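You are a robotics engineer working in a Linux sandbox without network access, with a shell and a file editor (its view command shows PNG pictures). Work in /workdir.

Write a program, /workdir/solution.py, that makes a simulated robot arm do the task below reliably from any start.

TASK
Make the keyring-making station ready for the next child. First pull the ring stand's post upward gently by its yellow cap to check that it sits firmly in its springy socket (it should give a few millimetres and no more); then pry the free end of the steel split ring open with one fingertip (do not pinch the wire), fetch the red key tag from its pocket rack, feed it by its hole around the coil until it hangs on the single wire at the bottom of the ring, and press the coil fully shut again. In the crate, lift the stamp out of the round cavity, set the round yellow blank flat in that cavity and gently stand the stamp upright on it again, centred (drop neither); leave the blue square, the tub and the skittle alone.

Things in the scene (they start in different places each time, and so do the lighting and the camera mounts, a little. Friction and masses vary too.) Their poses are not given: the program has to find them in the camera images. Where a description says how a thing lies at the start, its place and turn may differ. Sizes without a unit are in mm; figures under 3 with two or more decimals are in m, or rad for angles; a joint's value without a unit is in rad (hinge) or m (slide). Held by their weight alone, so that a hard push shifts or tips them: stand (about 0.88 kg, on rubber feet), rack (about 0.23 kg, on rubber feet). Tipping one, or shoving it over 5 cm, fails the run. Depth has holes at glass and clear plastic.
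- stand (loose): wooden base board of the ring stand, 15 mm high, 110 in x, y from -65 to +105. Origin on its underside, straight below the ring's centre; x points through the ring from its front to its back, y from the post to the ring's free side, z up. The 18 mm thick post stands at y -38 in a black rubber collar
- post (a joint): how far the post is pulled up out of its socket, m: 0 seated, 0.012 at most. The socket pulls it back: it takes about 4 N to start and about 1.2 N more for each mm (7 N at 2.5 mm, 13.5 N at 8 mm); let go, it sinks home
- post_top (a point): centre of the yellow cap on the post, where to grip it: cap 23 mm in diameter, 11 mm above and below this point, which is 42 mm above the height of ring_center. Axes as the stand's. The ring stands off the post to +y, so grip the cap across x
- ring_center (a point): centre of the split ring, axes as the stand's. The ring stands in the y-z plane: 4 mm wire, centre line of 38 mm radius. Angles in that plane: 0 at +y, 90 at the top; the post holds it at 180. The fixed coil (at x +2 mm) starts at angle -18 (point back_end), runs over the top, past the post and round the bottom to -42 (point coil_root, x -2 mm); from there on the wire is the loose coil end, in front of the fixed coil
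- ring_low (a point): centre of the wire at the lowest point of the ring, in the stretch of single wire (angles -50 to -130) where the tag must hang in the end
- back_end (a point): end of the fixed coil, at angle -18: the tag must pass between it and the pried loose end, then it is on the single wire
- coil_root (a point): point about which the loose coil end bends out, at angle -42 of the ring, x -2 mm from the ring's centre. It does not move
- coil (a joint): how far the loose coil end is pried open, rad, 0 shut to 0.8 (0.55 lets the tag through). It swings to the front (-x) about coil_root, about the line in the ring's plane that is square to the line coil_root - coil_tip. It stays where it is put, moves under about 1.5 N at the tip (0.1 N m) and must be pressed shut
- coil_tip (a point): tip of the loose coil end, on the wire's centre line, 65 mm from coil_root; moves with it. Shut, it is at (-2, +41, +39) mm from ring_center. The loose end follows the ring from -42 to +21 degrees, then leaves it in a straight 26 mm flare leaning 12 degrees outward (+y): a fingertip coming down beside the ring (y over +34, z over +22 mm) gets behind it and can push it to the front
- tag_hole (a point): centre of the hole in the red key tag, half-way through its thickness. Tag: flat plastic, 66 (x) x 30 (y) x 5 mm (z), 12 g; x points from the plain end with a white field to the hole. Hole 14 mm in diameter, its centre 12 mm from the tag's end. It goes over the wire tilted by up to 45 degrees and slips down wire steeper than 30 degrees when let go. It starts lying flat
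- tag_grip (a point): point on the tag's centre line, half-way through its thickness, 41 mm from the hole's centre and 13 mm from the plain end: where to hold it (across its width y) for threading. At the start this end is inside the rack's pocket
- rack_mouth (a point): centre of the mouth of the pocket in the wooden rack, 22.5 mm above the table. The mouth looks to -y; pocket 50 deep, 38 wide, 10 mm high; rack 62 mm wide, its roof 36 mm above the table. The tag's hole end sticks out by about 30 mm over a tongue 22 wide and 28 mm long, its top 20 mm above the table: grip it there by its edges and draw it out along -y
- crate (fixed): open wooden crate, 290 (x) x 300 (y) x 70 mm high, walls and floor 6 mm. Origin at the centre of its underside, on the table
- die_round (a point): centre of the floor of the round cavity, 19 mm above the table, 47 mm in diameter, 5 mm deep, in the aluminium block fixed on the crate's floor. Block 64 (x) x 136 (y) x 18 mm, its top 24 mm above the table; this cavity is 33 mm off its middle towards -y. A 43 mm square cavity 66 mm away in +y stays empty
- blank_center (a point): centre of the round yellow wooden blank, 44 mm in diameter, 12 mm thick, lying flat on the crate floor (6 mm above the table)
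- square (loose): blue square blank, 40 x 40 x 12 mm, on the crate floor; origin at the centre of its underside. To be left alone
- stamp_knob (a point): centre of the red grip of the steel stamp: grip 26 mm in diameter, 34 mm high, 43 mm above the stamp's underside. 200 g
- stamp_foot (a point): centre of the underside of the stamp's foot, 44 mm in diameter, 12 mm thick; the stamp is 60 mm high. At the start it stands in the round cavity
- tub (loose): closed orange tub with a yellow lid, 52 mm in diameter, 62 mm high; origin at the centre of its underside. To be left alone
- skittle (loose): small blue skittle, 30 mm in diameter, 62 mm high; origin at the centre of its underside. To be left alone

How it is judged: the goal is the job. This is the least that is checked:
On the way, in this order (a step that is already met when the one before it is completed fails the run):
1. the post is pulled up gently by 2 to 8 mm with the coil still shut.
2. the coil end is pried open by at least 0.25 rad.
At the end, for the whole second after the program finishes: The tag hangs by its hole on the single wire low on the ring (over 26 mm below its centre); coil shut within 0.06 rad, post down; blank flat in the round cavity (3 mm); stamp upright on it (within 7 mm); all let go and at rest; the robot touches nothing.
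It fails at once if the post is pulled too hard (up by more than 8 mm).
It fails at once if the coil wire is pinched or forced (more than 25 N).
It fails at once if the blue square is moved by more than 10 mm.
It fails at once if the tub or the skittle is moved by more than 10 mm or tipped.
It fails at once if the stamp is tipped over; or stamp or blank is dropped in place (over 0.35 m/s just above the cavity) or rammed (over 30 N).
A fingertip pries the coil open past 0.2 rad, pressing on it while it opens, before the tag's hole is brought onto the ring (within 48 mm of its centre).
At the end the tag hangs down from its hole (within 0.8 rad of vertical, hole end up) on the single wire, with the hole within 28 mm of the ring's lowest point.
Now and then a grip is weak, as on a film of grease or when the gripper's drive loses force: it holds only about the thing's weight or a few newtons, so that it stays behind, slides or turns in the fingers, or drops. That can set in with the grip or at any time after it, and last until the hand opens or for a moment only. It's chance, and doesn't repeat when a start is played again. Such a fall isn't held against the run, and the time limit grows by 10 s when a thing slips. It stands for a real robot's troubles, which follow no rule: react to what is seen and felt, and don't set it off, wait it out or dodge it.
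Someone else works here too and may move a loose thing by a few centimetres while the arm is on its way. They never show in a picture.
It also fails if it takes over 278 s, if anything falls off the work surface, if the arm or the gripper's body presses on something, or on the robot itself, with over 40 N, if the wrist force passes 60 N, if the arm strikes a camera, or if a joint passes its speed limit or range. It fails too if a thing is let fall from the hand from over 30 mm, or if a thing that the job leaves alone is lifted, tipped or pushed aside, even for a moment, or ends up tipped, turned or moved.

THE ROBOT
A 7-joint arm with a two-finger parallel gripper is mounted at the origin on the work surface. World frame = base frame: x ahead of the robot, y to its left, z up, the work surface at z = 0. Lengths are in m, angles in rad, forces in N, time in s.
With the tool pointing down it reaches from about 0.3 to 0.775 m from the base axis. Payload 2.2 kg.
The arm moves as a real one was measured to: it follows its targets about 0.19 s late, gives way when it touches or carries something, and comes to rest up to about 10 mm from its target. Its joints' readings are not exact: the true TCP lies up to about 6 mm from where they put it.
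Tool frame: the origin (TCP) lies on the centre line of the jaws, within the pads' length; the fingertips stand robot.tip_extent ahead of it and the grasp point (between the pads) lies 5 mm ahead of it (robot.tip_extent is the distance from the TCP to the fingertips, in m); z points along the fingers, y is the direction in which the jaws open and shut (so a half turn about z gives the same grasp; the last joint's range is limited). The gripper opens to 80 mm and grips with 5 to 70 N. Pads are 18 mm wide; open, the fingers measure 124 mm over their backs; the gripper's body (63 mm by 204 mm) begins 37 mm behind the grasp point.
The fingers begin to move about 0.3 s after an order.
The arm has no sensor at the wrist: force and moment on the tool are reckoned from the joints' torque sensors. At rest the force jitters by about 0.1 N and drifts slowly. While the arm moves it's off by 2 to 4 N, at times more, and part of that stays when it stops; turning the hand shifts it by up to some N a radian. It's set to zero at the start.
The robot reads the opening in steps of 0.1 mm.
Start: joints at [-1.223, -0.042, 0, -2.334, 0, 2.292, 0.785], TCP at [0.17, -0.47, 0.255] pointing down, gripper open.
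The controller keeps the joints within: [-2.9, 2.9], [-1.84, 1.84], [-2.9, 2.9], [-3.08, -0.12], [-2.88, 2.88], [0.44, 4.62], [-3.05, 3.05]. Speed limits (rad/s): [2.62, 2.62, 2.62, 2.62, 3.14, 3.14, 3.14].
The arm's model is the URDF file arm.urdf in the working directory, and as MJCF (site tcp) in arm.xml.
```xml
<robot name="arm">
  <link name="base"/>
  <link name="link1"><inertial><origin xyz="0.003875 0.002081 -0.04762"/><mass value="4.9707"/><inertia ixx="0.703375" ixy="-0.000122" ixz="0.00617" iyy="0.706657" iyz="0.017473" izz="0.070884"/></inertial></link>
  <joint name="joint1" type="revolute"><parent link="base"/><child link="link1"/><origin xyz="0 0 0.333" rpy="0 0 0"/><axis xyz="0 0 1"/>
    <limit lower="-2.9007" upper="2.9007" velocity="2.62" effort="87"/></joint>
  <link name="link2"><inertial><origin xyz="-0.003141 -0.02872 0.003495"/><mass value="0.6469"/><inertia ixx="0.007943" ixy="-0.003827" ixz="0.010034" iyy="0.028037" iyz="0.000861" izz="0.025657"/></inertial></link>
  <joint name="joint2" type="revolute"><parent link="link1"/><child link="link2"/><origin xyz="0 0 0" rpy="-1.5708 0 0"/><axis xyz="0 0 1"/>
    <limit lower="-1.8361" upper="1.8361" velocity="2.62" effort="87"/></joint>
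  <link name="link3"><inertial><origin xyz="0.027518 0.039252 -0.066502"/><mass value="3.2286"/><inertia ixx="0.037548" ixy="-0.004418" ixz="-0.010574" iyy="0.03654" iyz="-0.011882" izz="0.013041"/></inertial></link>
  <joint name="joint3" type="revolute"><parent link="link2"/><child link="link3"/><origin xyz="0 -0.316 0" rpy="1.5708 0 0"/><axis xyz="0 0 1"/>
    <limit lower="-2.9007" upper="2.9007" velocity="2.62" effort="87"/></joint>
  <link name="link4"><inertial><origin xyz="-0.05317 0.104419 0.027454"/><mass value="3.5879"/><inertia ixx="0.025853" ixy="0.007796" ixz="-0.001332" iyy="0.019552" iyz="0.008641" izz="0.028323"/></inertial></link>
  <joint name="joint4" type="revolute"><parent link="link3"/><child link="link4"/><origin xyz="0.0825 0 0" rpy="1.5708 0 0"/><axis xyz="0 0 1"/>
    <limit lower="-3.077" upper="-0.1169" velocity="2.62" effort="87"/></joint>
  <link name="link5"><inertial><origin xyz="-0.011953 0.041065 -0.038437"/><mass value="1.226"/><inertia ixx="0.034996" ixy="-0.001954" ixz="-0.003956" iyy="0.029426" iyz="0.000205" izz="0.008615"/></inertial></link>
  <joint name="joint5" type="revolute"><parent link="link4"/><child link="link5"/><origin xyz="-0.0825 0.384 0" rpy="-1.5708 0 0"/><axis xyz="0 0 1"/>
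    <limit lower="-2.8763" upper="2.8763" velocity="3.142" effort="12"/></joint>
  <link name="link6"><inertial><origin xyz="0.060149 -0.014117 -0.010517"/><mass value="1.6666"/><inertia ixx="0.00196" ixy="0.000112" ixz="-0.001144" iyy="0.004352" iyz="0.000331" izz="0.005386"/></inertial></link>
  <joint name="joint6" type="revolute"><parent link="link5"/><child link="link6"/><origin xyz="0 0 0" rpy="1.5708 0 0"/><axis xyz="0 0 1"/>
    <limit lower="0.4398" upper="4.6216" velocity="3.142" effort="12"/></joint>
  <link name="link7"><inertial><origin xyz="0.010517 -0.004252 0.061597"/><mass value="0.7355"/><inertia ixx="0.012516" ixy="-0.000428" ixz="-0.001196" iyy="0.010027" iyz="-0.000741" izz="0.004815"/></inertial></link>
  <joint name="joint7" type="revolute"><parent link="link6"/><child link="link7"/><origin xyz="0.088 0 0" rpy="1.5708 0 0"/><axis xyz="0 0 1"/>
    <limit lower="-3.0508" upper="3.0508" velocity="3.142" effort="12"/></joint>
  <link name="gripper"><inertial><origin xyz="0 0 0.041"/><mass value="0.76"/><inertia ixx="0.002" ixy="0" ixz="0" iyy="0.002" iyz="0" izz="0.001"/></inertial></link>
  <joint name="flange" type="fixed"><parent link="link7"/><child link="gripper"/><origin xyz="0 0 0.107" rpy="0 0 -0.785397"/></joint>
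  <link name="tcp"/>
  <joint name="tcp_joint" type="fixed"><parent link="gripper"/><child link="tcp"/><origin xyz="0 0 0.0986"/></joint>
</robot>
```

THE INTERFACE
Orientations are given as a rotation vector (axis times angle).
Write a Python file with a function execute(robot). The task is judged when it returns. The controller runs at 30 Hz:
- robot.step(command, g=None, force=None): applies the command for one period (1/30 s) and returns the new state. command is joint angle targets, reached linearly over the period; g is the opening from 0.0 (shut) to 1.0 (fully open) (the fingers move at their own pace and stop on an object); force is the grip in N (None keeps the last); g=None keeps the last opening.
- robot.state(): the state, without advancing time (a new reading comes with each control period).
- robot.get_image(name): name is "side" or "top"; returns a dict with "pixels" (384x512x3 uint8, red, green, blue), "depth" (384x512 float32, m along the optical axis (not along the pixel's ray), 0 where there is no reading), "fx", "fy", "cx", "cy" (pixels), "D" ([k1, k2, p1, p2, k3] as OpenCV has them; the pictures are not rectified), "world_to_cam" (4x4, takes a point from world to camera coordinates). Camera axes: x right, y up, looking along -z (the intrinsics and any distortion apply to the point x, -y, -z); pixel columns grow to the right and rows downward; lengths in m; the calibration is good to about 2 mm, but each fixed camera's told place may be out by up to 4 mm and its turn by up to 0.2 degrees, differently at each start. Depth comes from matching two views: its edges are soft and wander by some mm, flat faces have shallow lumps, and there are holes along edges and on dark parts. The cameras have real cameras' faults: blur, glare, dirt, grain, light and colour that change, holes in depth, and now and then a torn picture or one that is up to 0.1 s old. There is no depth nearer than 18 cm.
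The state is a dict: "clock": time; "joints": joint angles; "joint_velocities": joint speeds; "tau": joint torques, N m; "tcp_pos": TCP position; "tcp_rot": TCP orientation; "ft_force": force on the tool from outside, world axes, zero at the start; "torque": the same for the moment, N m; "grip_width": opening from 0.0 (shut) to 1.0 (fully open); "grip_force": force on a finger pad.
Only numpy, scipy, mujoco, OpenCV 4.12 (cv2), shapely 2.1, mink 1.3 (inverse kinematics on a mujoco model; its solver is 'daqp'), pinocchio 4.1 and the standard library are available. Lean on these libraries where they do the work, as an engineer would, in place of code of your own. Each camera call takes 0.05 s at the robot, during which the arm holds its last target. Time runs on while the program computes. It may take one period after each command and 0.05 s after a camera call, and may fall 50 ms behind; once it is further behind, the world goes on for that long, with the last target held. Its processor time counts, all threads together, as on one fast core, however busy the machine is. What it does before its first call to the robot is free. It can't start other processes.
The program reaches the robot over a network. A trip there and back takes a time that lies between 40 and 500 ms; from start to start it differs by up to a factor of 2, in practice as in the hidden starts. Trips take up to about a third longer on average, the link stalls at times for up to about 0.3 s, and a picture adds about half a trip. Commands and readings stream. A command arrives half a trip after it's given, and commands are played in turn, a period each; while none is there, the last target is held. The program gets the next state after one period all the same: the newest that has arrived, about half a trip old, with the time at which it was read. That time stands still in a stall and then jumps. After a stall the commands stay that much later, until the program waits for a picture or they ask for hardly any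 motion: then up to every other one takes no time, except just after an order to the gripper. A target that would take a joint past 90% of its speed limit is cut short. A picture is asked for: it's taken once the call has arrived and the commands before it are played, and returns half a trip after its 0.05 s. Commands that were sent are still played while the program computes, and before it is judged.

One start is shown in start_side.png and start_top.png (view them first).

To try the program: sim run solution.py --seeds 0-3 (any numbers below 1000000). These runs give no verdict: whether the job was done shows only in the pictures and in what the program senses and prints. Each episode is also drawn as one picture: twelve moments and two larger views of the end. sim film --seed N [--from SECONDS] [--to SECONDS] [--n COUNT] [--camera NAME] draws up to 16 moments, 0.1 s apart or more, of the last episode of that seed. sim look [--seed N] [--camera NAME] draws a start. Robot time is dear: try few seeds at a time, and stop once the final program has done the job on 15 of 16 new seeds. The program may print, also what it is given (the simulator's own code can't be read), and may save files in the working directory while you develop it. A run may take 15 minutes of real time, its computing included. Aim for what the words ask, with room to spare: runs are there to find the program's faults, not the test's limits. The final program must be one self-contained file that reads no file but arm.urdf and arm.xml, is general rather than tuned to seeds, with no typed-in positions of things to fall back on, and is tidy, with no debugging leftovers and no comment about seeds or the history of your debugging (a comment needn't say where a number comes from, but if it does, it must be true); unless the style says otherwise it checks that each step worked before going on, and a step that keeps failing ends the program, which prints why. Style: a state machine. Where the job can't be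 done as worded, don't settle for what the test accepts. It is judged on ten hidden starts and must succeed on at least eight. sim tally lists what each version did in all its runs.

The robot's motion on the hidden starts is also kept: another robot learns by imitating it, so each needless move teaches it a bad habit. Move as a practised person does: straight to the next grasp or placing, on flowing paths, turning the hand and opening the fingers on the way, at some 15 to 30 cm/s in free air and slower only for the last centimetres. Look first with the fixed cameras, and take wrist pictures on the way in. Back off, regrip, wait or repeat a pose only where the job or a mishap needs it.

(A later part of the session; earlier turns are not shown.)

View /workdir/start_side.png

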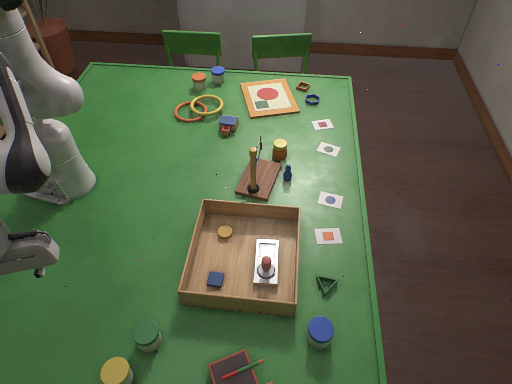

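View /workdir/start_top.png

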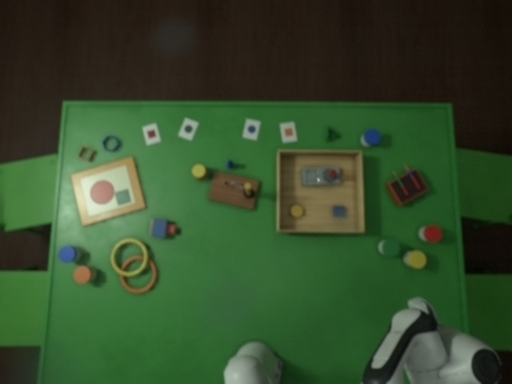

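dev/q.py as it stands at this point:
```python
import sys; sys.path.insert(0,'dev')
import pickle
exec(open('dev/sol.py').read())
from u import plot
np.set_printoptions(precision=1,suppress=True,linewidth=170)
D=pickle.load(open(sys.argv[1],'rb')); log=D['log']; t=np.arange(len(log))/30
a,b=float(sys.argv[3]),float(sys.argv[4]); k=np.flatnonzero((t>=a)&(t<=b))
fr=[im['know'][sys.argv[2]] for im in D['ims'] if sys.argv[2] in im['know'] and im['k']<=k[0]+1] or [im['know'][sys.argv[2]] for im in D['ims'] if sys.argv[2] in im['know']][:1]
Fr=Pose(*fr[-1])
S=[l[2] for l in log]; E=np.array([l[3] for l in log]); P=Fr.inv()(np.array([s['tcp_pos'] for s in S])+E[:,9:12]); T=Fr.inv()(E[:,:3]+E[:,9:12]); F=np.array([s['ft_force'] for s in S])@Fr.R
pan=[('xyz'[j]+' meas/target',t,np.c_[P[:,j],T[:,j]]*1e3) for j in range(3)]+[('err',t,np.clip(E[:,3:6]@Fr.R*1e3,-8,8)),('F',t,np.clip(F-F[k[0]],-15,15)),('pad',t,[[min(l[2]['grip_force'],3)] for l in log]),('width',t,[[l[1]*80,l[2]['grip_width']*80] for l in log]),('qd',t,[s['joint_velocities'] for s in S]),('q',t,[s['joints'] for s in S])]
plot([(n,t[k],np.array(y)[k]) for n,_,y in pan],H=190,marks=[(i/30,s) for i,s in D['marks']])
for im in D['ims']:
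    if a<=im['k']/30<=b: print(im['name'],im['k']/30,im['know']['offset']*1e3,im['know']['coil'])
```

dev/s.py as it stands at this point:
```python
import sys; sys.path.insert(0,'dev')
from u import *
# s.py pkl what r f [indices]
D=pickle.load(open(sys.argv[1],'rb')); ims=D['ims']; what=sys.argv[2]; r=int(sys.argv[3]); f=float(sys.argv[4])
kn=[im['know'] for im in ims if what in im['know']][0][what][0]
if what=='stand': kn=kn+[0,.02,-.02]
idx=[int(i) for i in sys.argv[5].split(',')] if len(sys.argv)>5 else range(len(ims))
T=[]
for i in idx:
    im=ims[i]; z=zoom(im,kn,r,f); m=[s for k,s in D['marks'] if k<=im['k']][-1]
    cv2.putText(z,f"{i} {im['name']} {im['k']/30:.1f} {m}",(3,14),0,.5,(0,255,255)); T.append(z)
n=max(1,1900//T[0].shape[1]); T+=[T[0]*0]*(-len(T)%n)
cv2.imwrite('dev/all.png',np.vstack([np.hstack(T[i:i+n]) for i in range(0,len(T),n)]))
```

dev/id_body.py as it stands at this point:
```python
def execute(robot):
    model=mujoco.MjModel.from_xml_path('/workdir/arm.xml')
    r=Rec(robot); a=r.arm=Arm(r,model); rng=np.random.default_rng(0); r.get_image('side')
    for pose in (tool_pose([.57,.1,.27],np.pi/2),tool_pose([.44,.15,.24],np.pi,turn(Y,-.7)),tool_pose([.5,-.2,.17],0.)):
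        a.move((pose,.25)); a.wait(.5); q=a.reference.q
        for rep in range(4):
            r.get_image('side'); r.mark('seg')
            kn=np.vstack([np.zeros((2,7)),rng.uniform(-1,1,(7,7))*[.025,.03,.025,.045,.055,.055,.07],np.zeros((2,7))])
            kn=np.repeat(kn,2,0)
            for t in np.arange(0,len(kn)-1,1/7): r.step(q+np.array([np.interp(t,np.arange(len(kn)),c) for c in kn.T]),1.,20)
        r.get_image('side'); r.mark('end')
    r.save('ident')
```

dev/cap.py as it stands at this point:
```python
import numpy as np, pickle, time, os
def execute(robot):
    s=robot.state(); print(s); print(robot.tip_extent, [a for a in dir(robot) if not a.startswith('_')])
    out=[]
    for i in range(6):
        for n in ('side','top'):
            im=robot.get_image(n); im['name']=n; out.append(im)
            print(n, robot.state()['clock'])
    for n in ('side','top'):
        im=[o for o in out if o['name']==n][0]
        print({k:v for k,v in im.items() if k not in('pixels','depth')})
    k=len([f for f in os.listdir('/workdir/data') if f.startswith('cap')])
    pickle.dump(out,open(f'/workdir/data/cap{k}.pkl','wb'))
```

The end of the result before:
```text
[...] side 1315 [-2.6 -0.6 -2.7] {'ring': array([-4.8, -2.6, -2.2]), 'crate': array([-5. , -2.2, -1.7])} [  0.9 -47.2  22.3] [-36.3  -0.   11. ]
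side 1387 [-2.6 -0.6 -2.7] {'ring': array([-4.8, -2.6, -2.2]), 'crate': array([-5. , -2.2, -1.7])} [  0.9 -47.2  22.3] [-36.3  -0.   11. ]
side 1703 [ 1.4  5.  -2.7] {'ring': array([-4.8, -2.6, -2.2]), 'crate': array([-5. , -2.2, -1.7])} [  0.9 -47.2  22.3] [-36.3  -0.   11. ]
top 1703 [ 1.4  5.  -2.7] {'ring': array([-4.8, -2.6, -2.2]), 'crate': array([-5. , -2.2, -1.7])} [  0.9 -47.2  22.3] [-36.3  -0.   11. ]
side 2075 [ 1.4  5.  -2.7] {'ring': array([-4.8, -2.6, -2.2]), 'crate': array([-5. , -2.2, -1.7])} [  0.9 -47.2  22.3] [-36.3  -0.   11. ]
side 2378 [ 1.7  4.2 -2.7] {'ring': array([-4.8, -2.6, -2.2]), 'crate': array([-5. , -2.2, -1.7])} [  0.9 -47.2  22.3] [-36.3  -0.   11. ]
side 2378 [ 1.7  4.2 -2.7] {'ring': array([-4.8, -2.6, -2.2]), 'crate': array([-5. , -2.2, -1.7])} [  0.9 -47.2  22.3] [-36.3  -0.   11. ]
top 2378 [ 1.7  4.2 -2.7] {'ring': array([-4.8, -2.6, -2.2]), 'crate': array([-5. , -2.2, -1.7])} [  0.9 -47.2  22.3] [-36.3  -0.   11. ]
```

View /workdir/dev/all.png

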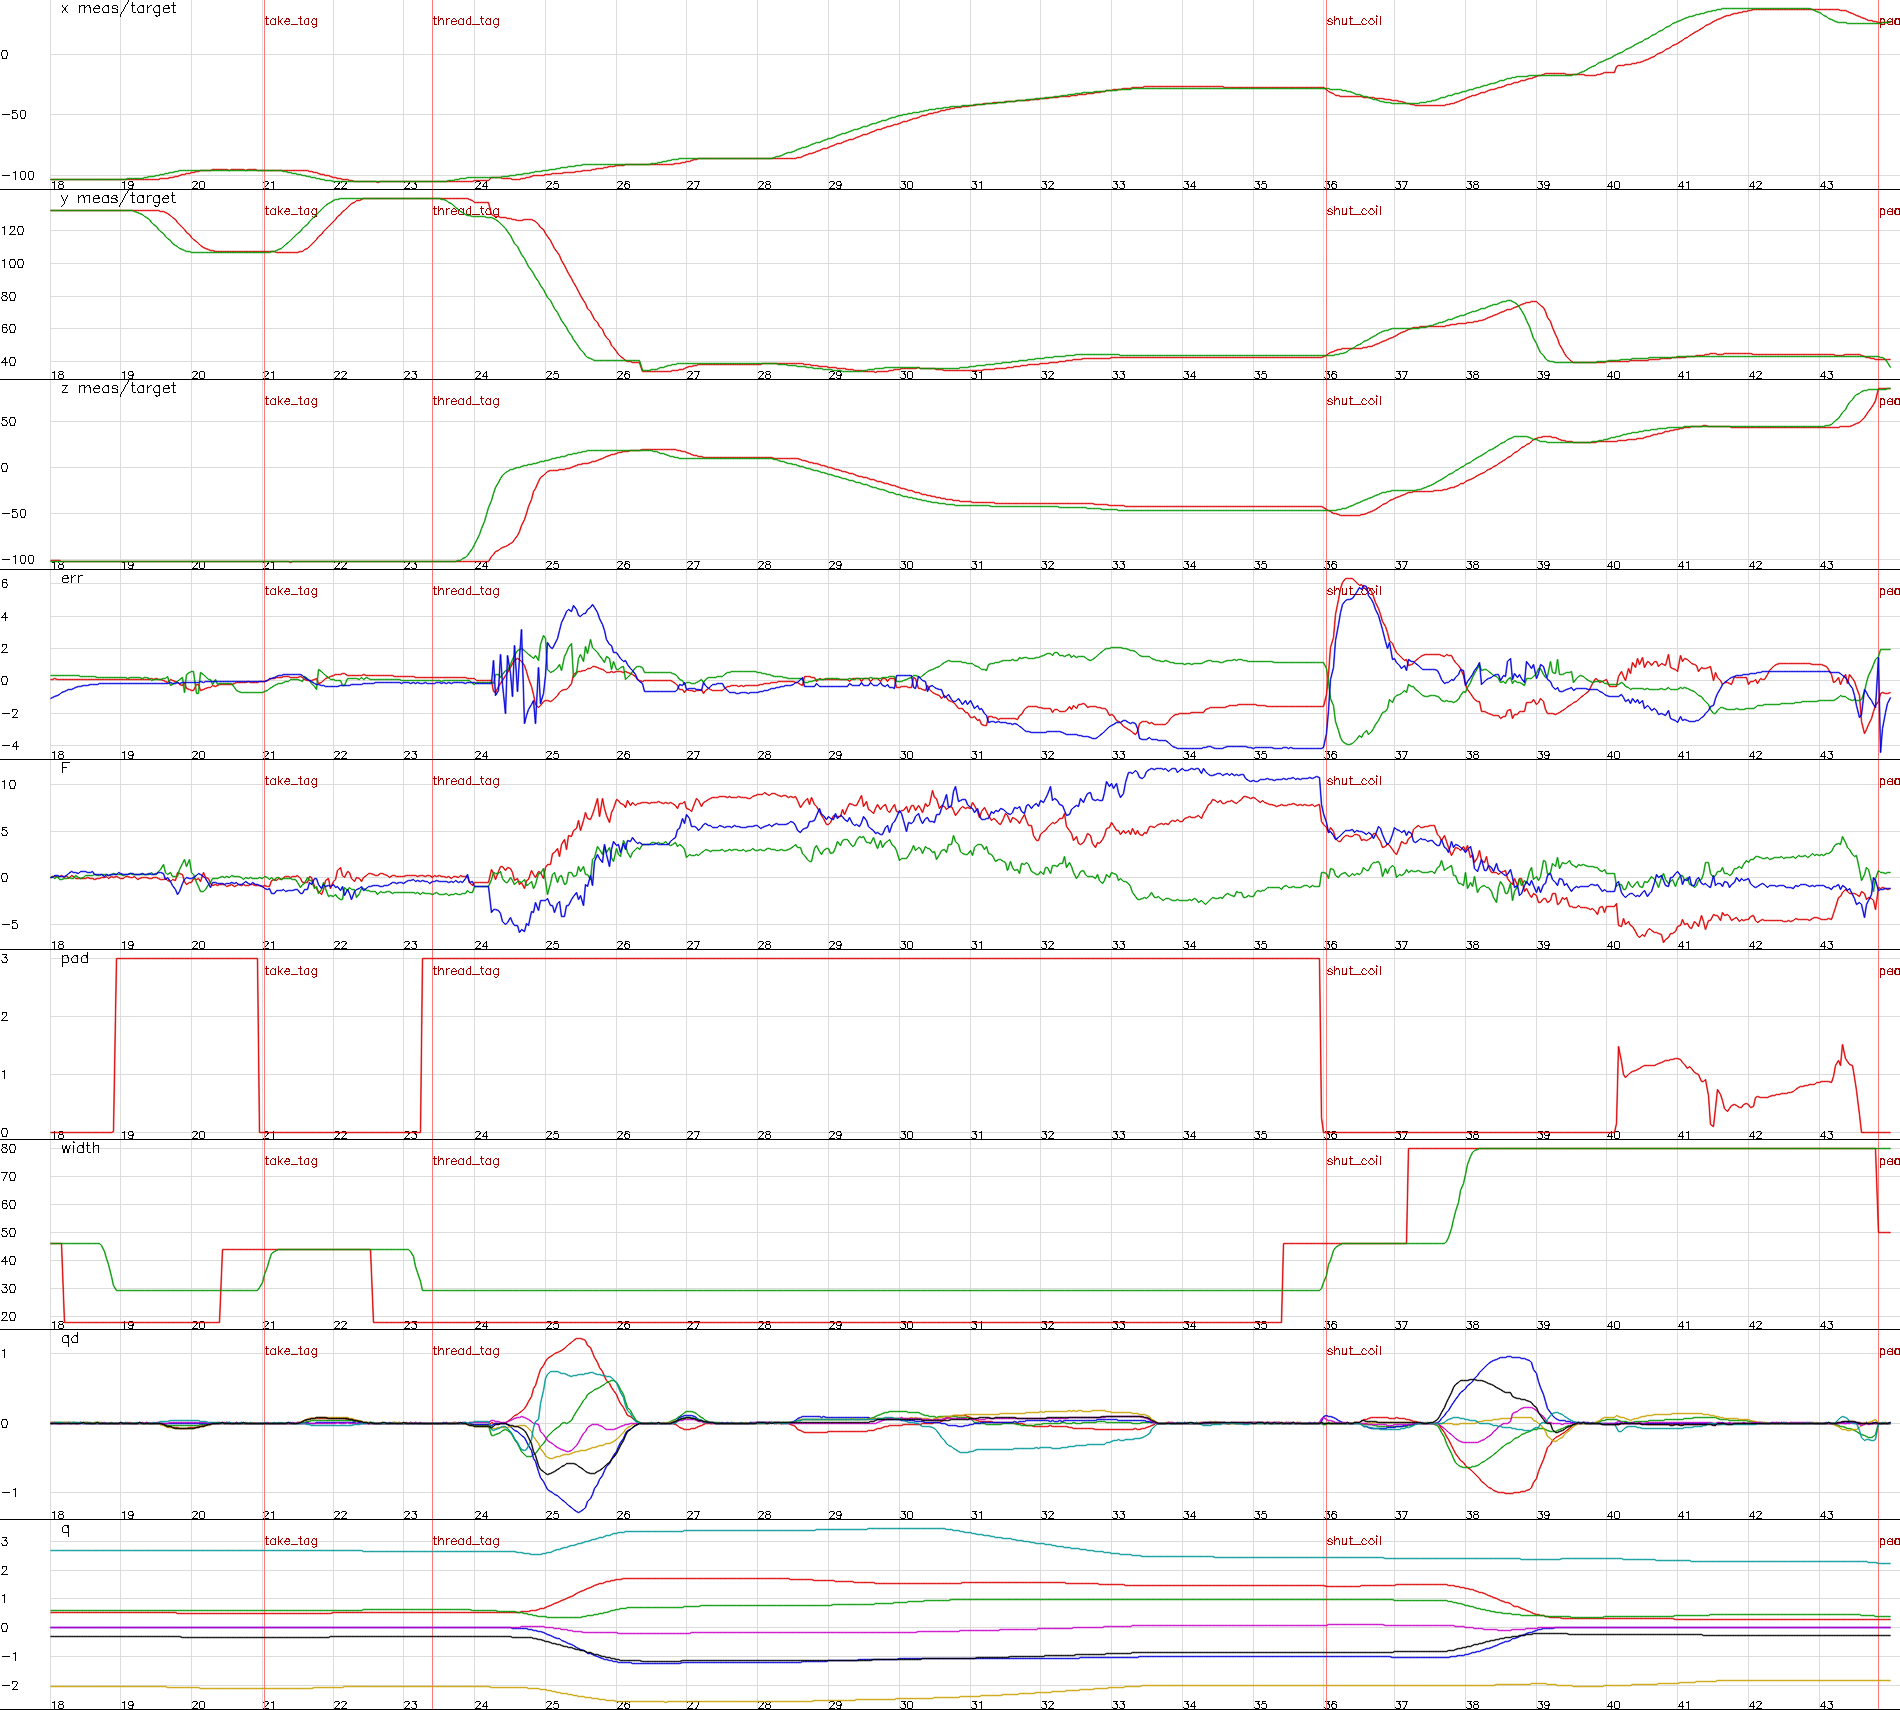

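```bash
cd /workdir; export OMP_NUM_THREADS=1 OPENBLAS_NUM_THREADS=1; cat > dev/lib.py <<'E'
import sys,time,pickle,glob; sys.path.insert(0,'dev')
exec(open('dev/sol.py').read())
np.set_printoptions(precision=2,suppress=True,linewidth=170)
def overlay(view,shape,c,r=50,f=5):
    u,v=view.project(c)[0].round().astype(int)
    im=cv2.resize(cv2.getRectSubPix(view.rgb,(2*r,2*r),(u-.5,v-.5))[...,::-1].clip(0,255).astype(np.uint8),None,fx=f,fy=f,interpolation=cv2.INTER_CUBIC)
    for n,p in shape:
        h=cv2.convexHull(((view.project(p)-[u-r,v-r]+.5)*f-.5).astype(np.float32))
        cv2.polylines(im,[(h*16).astype(np.int32)],True,(255,0,255),1,cv2.LINE_AA,4)
    return im
def sheet(T,n=None,fn='dev/all.png'):
    n=n or max(1,1900//T[0].shape[1]); T=list(T)+[T[0]*0]*(-len(T)%n)
    cv2.imwrite(fn,np.vstack([np.hstack(T[i:i+n]) for i in range(0,len(T),n)]))
def load(fn): return pickle.load(open(fn,'rb'))
def view_of(D,i,area='ring'):
    im=D['ims'][i]; first=[View(j['name'],j) for j in D['ims'][:2] if j['name']==im['name']][0]
    v=View(im['name'],im,first); sh=D['ims'][max(i,2)]['know']['shifts']
    if v.name=='side': v.shift=sh[area]
    return v
def know(D,i,n): return Pose(*D['ims'][i]['know'][n])
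def tool_of(D,i):
    im=D['ims'][i]; s=im['state']; return Pose(s['tcp_pos']+im['know']['offset'],turn(s['tcp_rot'],1))
E
cat > dev/w.py <<'E'
exec(open('dev/lib.py').read())
D=load('data/run_0_9817.pkl'); T=[]
rack,tag=know(D,2,'rack'),know(D,2,'tag')
for i in (1,0):
    v=view_of(D,i); T+=[overlay(v,[],rack.p,20,11),overlay(v,placed(rack,rack_shape(rack.inv()@tag)),rack.p,20,11)]
for i in (5,6):
    v=view_of(D,i); tool=tool_of(D,5).moved(D['ims'][7]['know']['offset']-D['ims'][5]['know']['offset']); tg=tool@know(D,7,'grip')
    T+=[overlay(v,[],tg.p-[.02,0,0],20,11),overlay(v,placed(tg,TAG)+placed(tool,hand_shape(.029))+placed(know(D,5,'stand'),loose_end_shape(.75)),tg.p-[.02,0,0],20,11)]
v=view_of(D,4); T+=[overlay(v,[],rack.p+[0,0,.05],40,5.5),overlay(v,placed(tool_of(D,5-1).moved(D['ims'][5]['know']['offset']-D['ims'][4]['know']['offset']),hand_shape(.046)),rack.p+[0,0,.05],40,5.5)]
v=view_of(D,5); T+=[overlay(v,[],tool.p,40,5.5),overlay(v,placed(tool,hand_shape(.029)),tool.p,40,5.5)]
sheet(T)
E
python dev/w.py
```

View /workdir/dev/all.png

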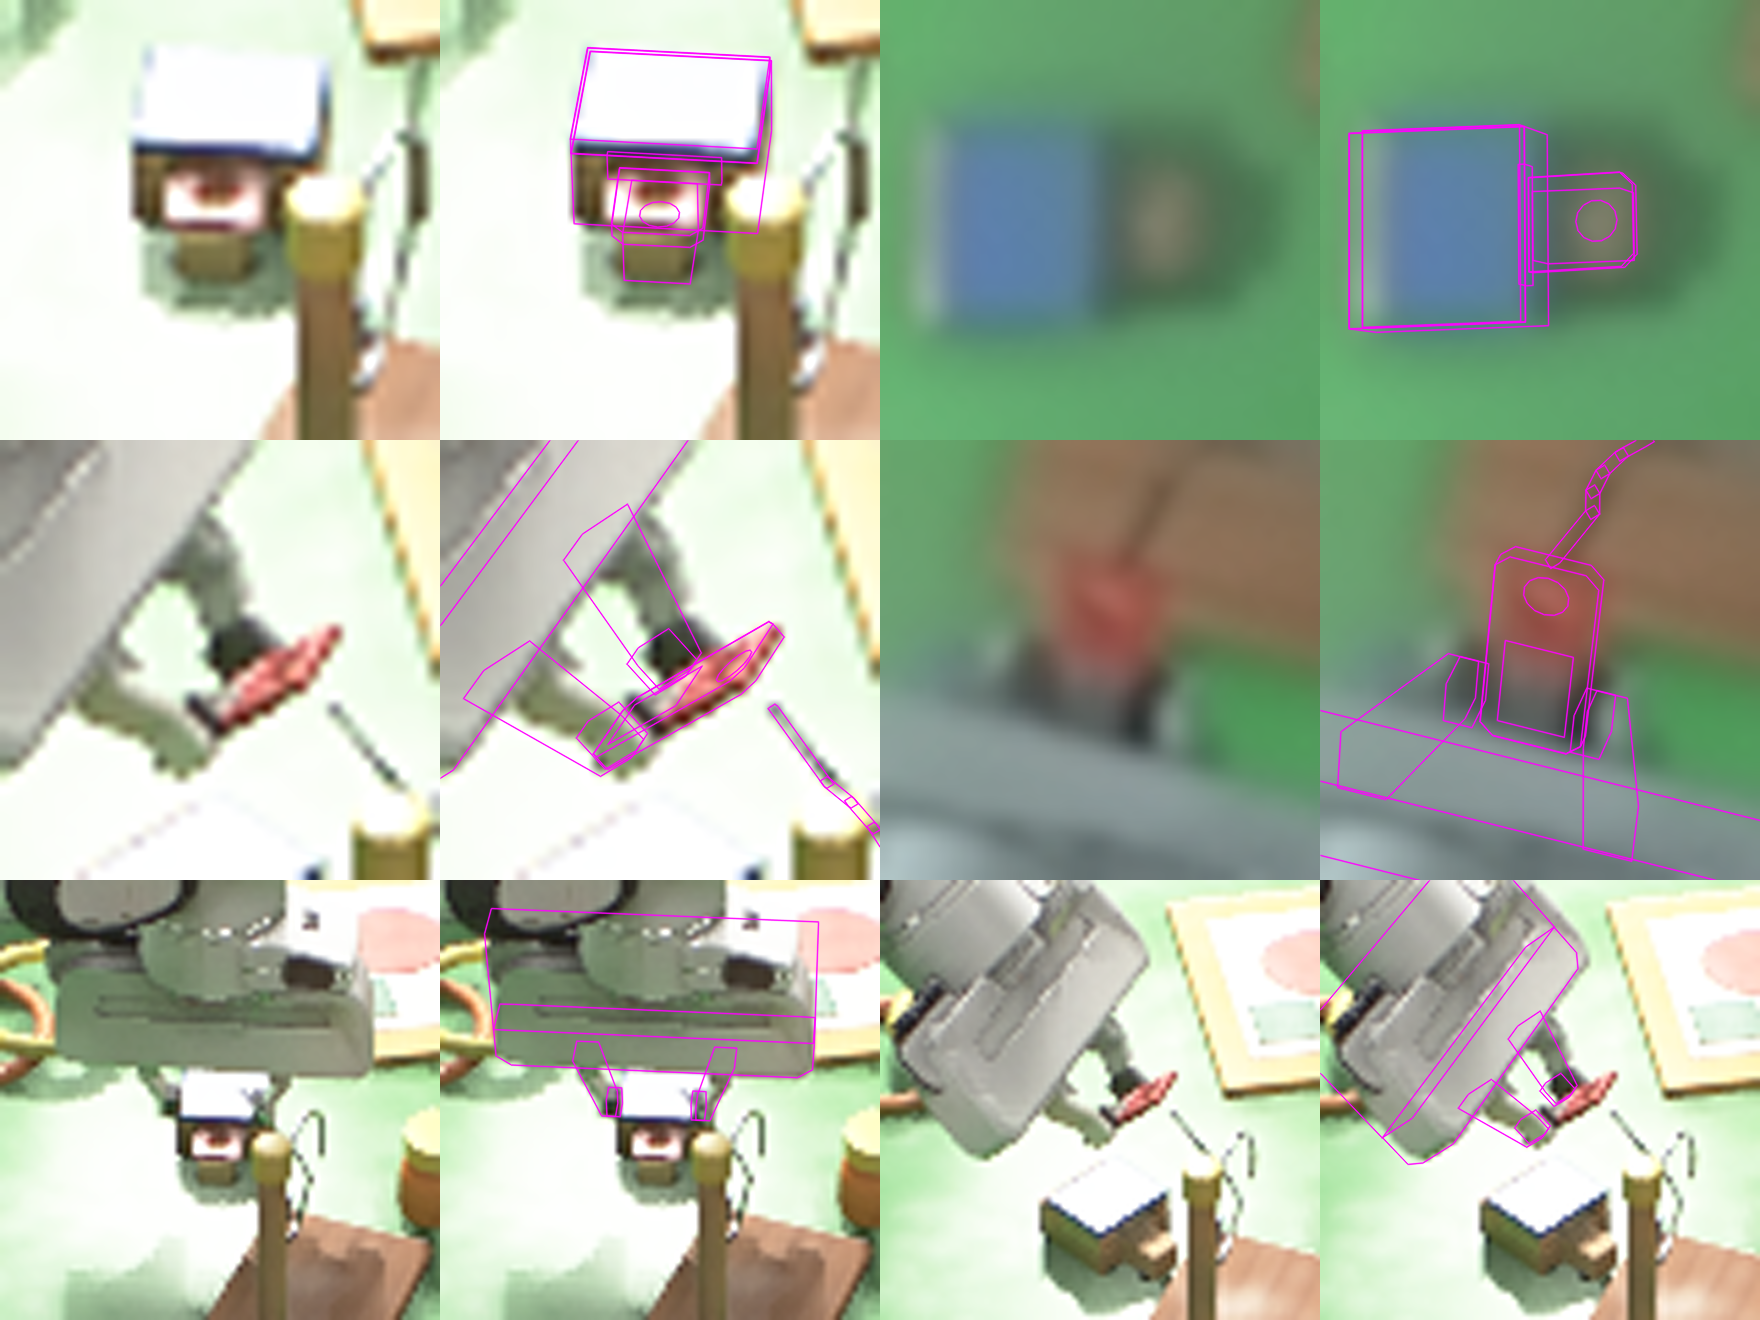

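```bash
cd /workdir; export OMP_NUM_THREADS=1 OPENBLAS_NUM_THREADS=1; cat > dev/w.py <<'E'
exec(open('dev/lib.py').read())
D=load('data/run_0_9817.pkl'); T=[]
st=know(D,2,'stand')
def hp(v):
    v.rgb=128+5*(v.rgb-cv2.GaussianBlur(v.rgb,(0,0),4)); return v
for i,c in ((0,0),(6,.75),(10,.19),(14,.19)):
    v=hp(view_of(D,i)); T+=[overlay(v,[],st.p,34,7),overlay(v,placed(st,stand_shape(c)),st.p,34,7)]
for i,c in ((1,0),(5,.75),(7,.19),(3,.75)):
    v=view_of(D,i); T+=[overlay(v,[],st.p,20,11.9),overlay(v,placed(st,stand_shape(c)),st.p,20,11.9)]
sheet(T,4)
E
python dev/w.py
```

View /workdir/dev/all.png

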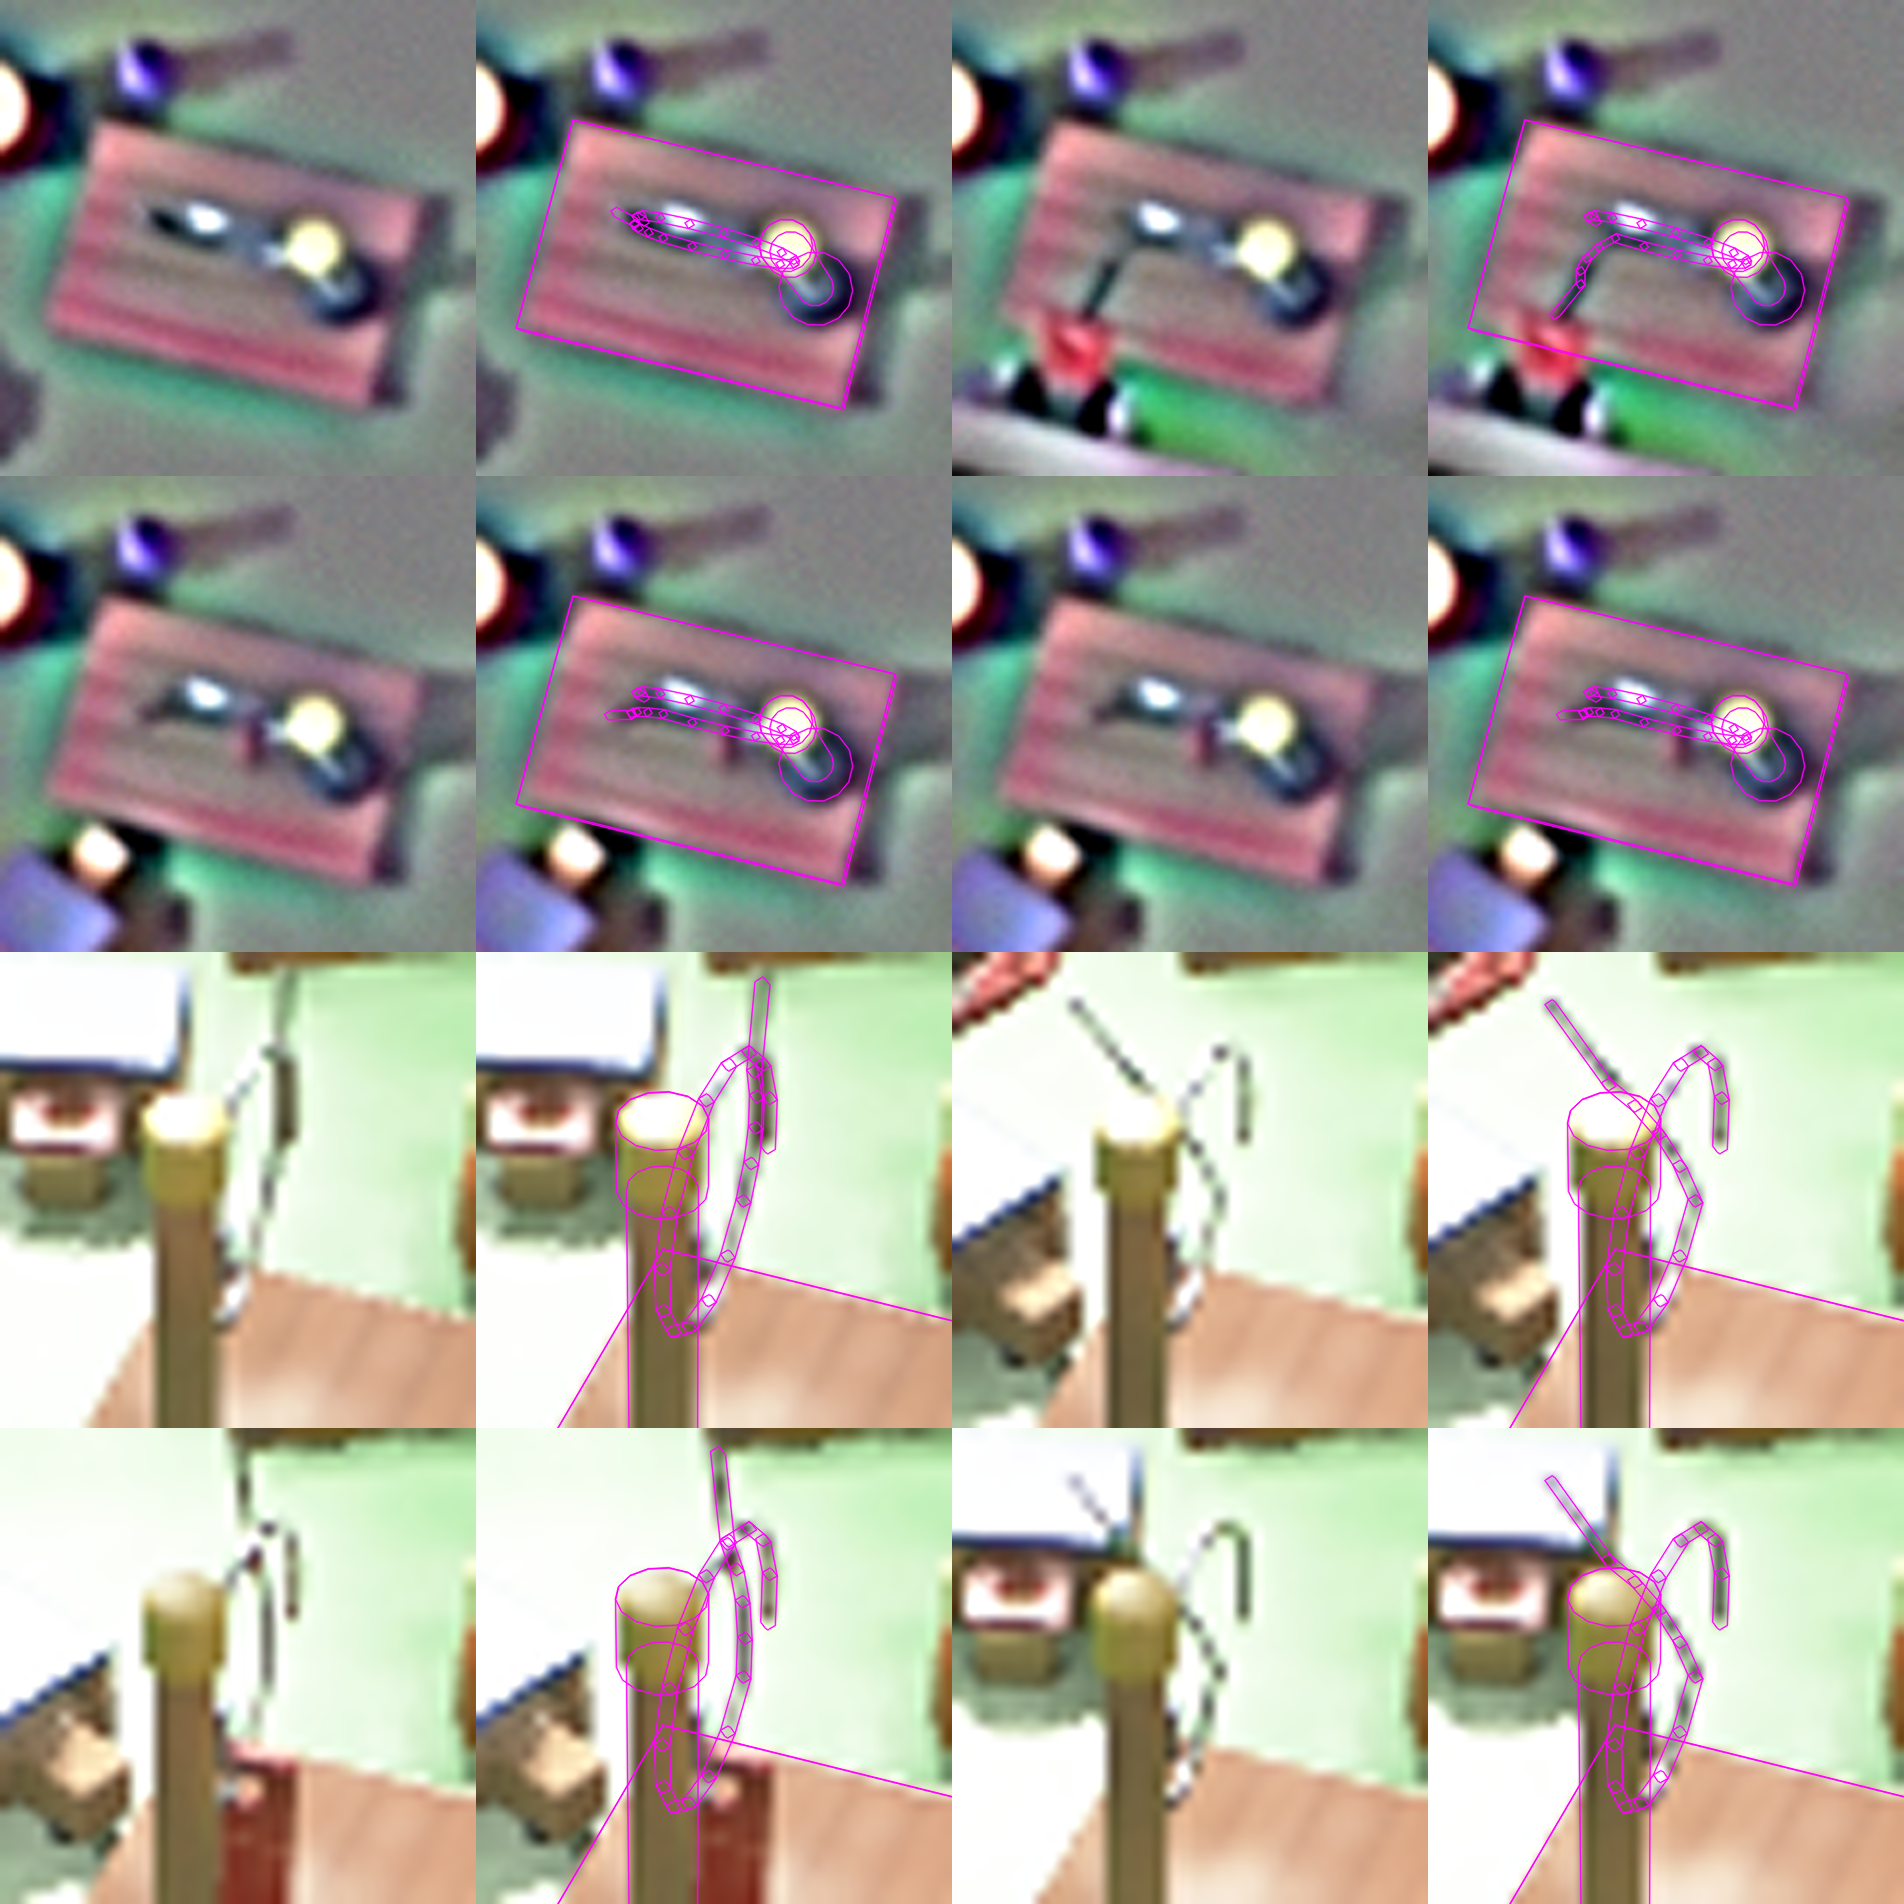

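```bash
cd /workdir; export OMP_NUM_THREADS=1 OPENBLAS_NUM_THREADS=1; cat >> dev/lib.py <<'E'
class Stub:
    def __init__(s,ims): s.ims={('side' if im['world_to_cam'][2,2]<.9 else 'top'):im for im in ims[:2]}; s.t=0
    def get_image(s,n): s.t+=.39; return s.ims[n]
    def state(s): return dict(clock=s.t,joints=[-1.223,-0.042,0,-2.334,0,2.292,0.785],tcp_pos=np.array([.17,-.47,.255]),tcp_rot=np.array([3.14,0,0.]))
MODEL=mujoco.MjModel.from_xml_path('/workdir/arm.xml')
def scene_of(ims,areas=('ring','crate')):
    r=Stub(ims); a=Arm(r,MODEL); s=Scene(r,a); s.survey(*areas); return s
def starts():
    out=[load(f'data/cap{k}.pkl')[:2] for k in range(6)]; keys={int(abs(i[0]['world_to_cam'][0,3])*1e6) for i in out}|{int(abs(i[1]['world_to_cam'][0,3])*1e6) for i in out}
    for f in sorted(glob.glob('data/run_*.pkl'),key=os.path.getmtime):
        ims=load(f)['ims'][:2]; k=int(abs(ims[0]['world_to_cam'][0,3])*1e6)
        if k not in keys: keys.add(k); out.append(ims)
    return out
E
cat > dev/w.py <<'E'
exec(open('dev/lib.py').read())
T=[]
for ims in starts():
    t=time.process_time(); s=scene_of(ims,('ring',)); rack,tag=s.rack,s.tag; print(time.process_time()-t,rack.inv()(tag.p)*1e3,np.degrees(rack.yaw),np.degrees(tag.yaw-rack.yaw+np.pi/2))
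    for n in ('side','top'):
        v=s.first[n]; T+=[overlay(v,[],rack.p,17,9),overlay(v,placed(rack,rack_shape(rack.inv()@tag)),rack.p,17,9)]
sheet(T,4)
E
python dev/w.py
```

View /workdir/dev/all.png

```text
0.537226333 [  0.85 -19.84  22.5 ] 1.7455794194893142 2.1371760654882297
0.527386607 [ -0.35 -18.02  22.5 ] -17.465546236726073 1.0076937011544507
0.531708206 [ -0.12 -17.74  22.5 ] -16.99981652229873 0.6464503501612657
0.5224353690000001 [ -0.01 -19.07  22.5 ] -5.26179771667453 -0.06570497810636933
0.5270489170000001 [ -0.52 -20.24  22.5 ] -16.144976737160764 -1.1070945810302226
0.518245421 [ -0.51 -16.11  22.5 ] -12.52427679356186 -0.42228515799732486
```

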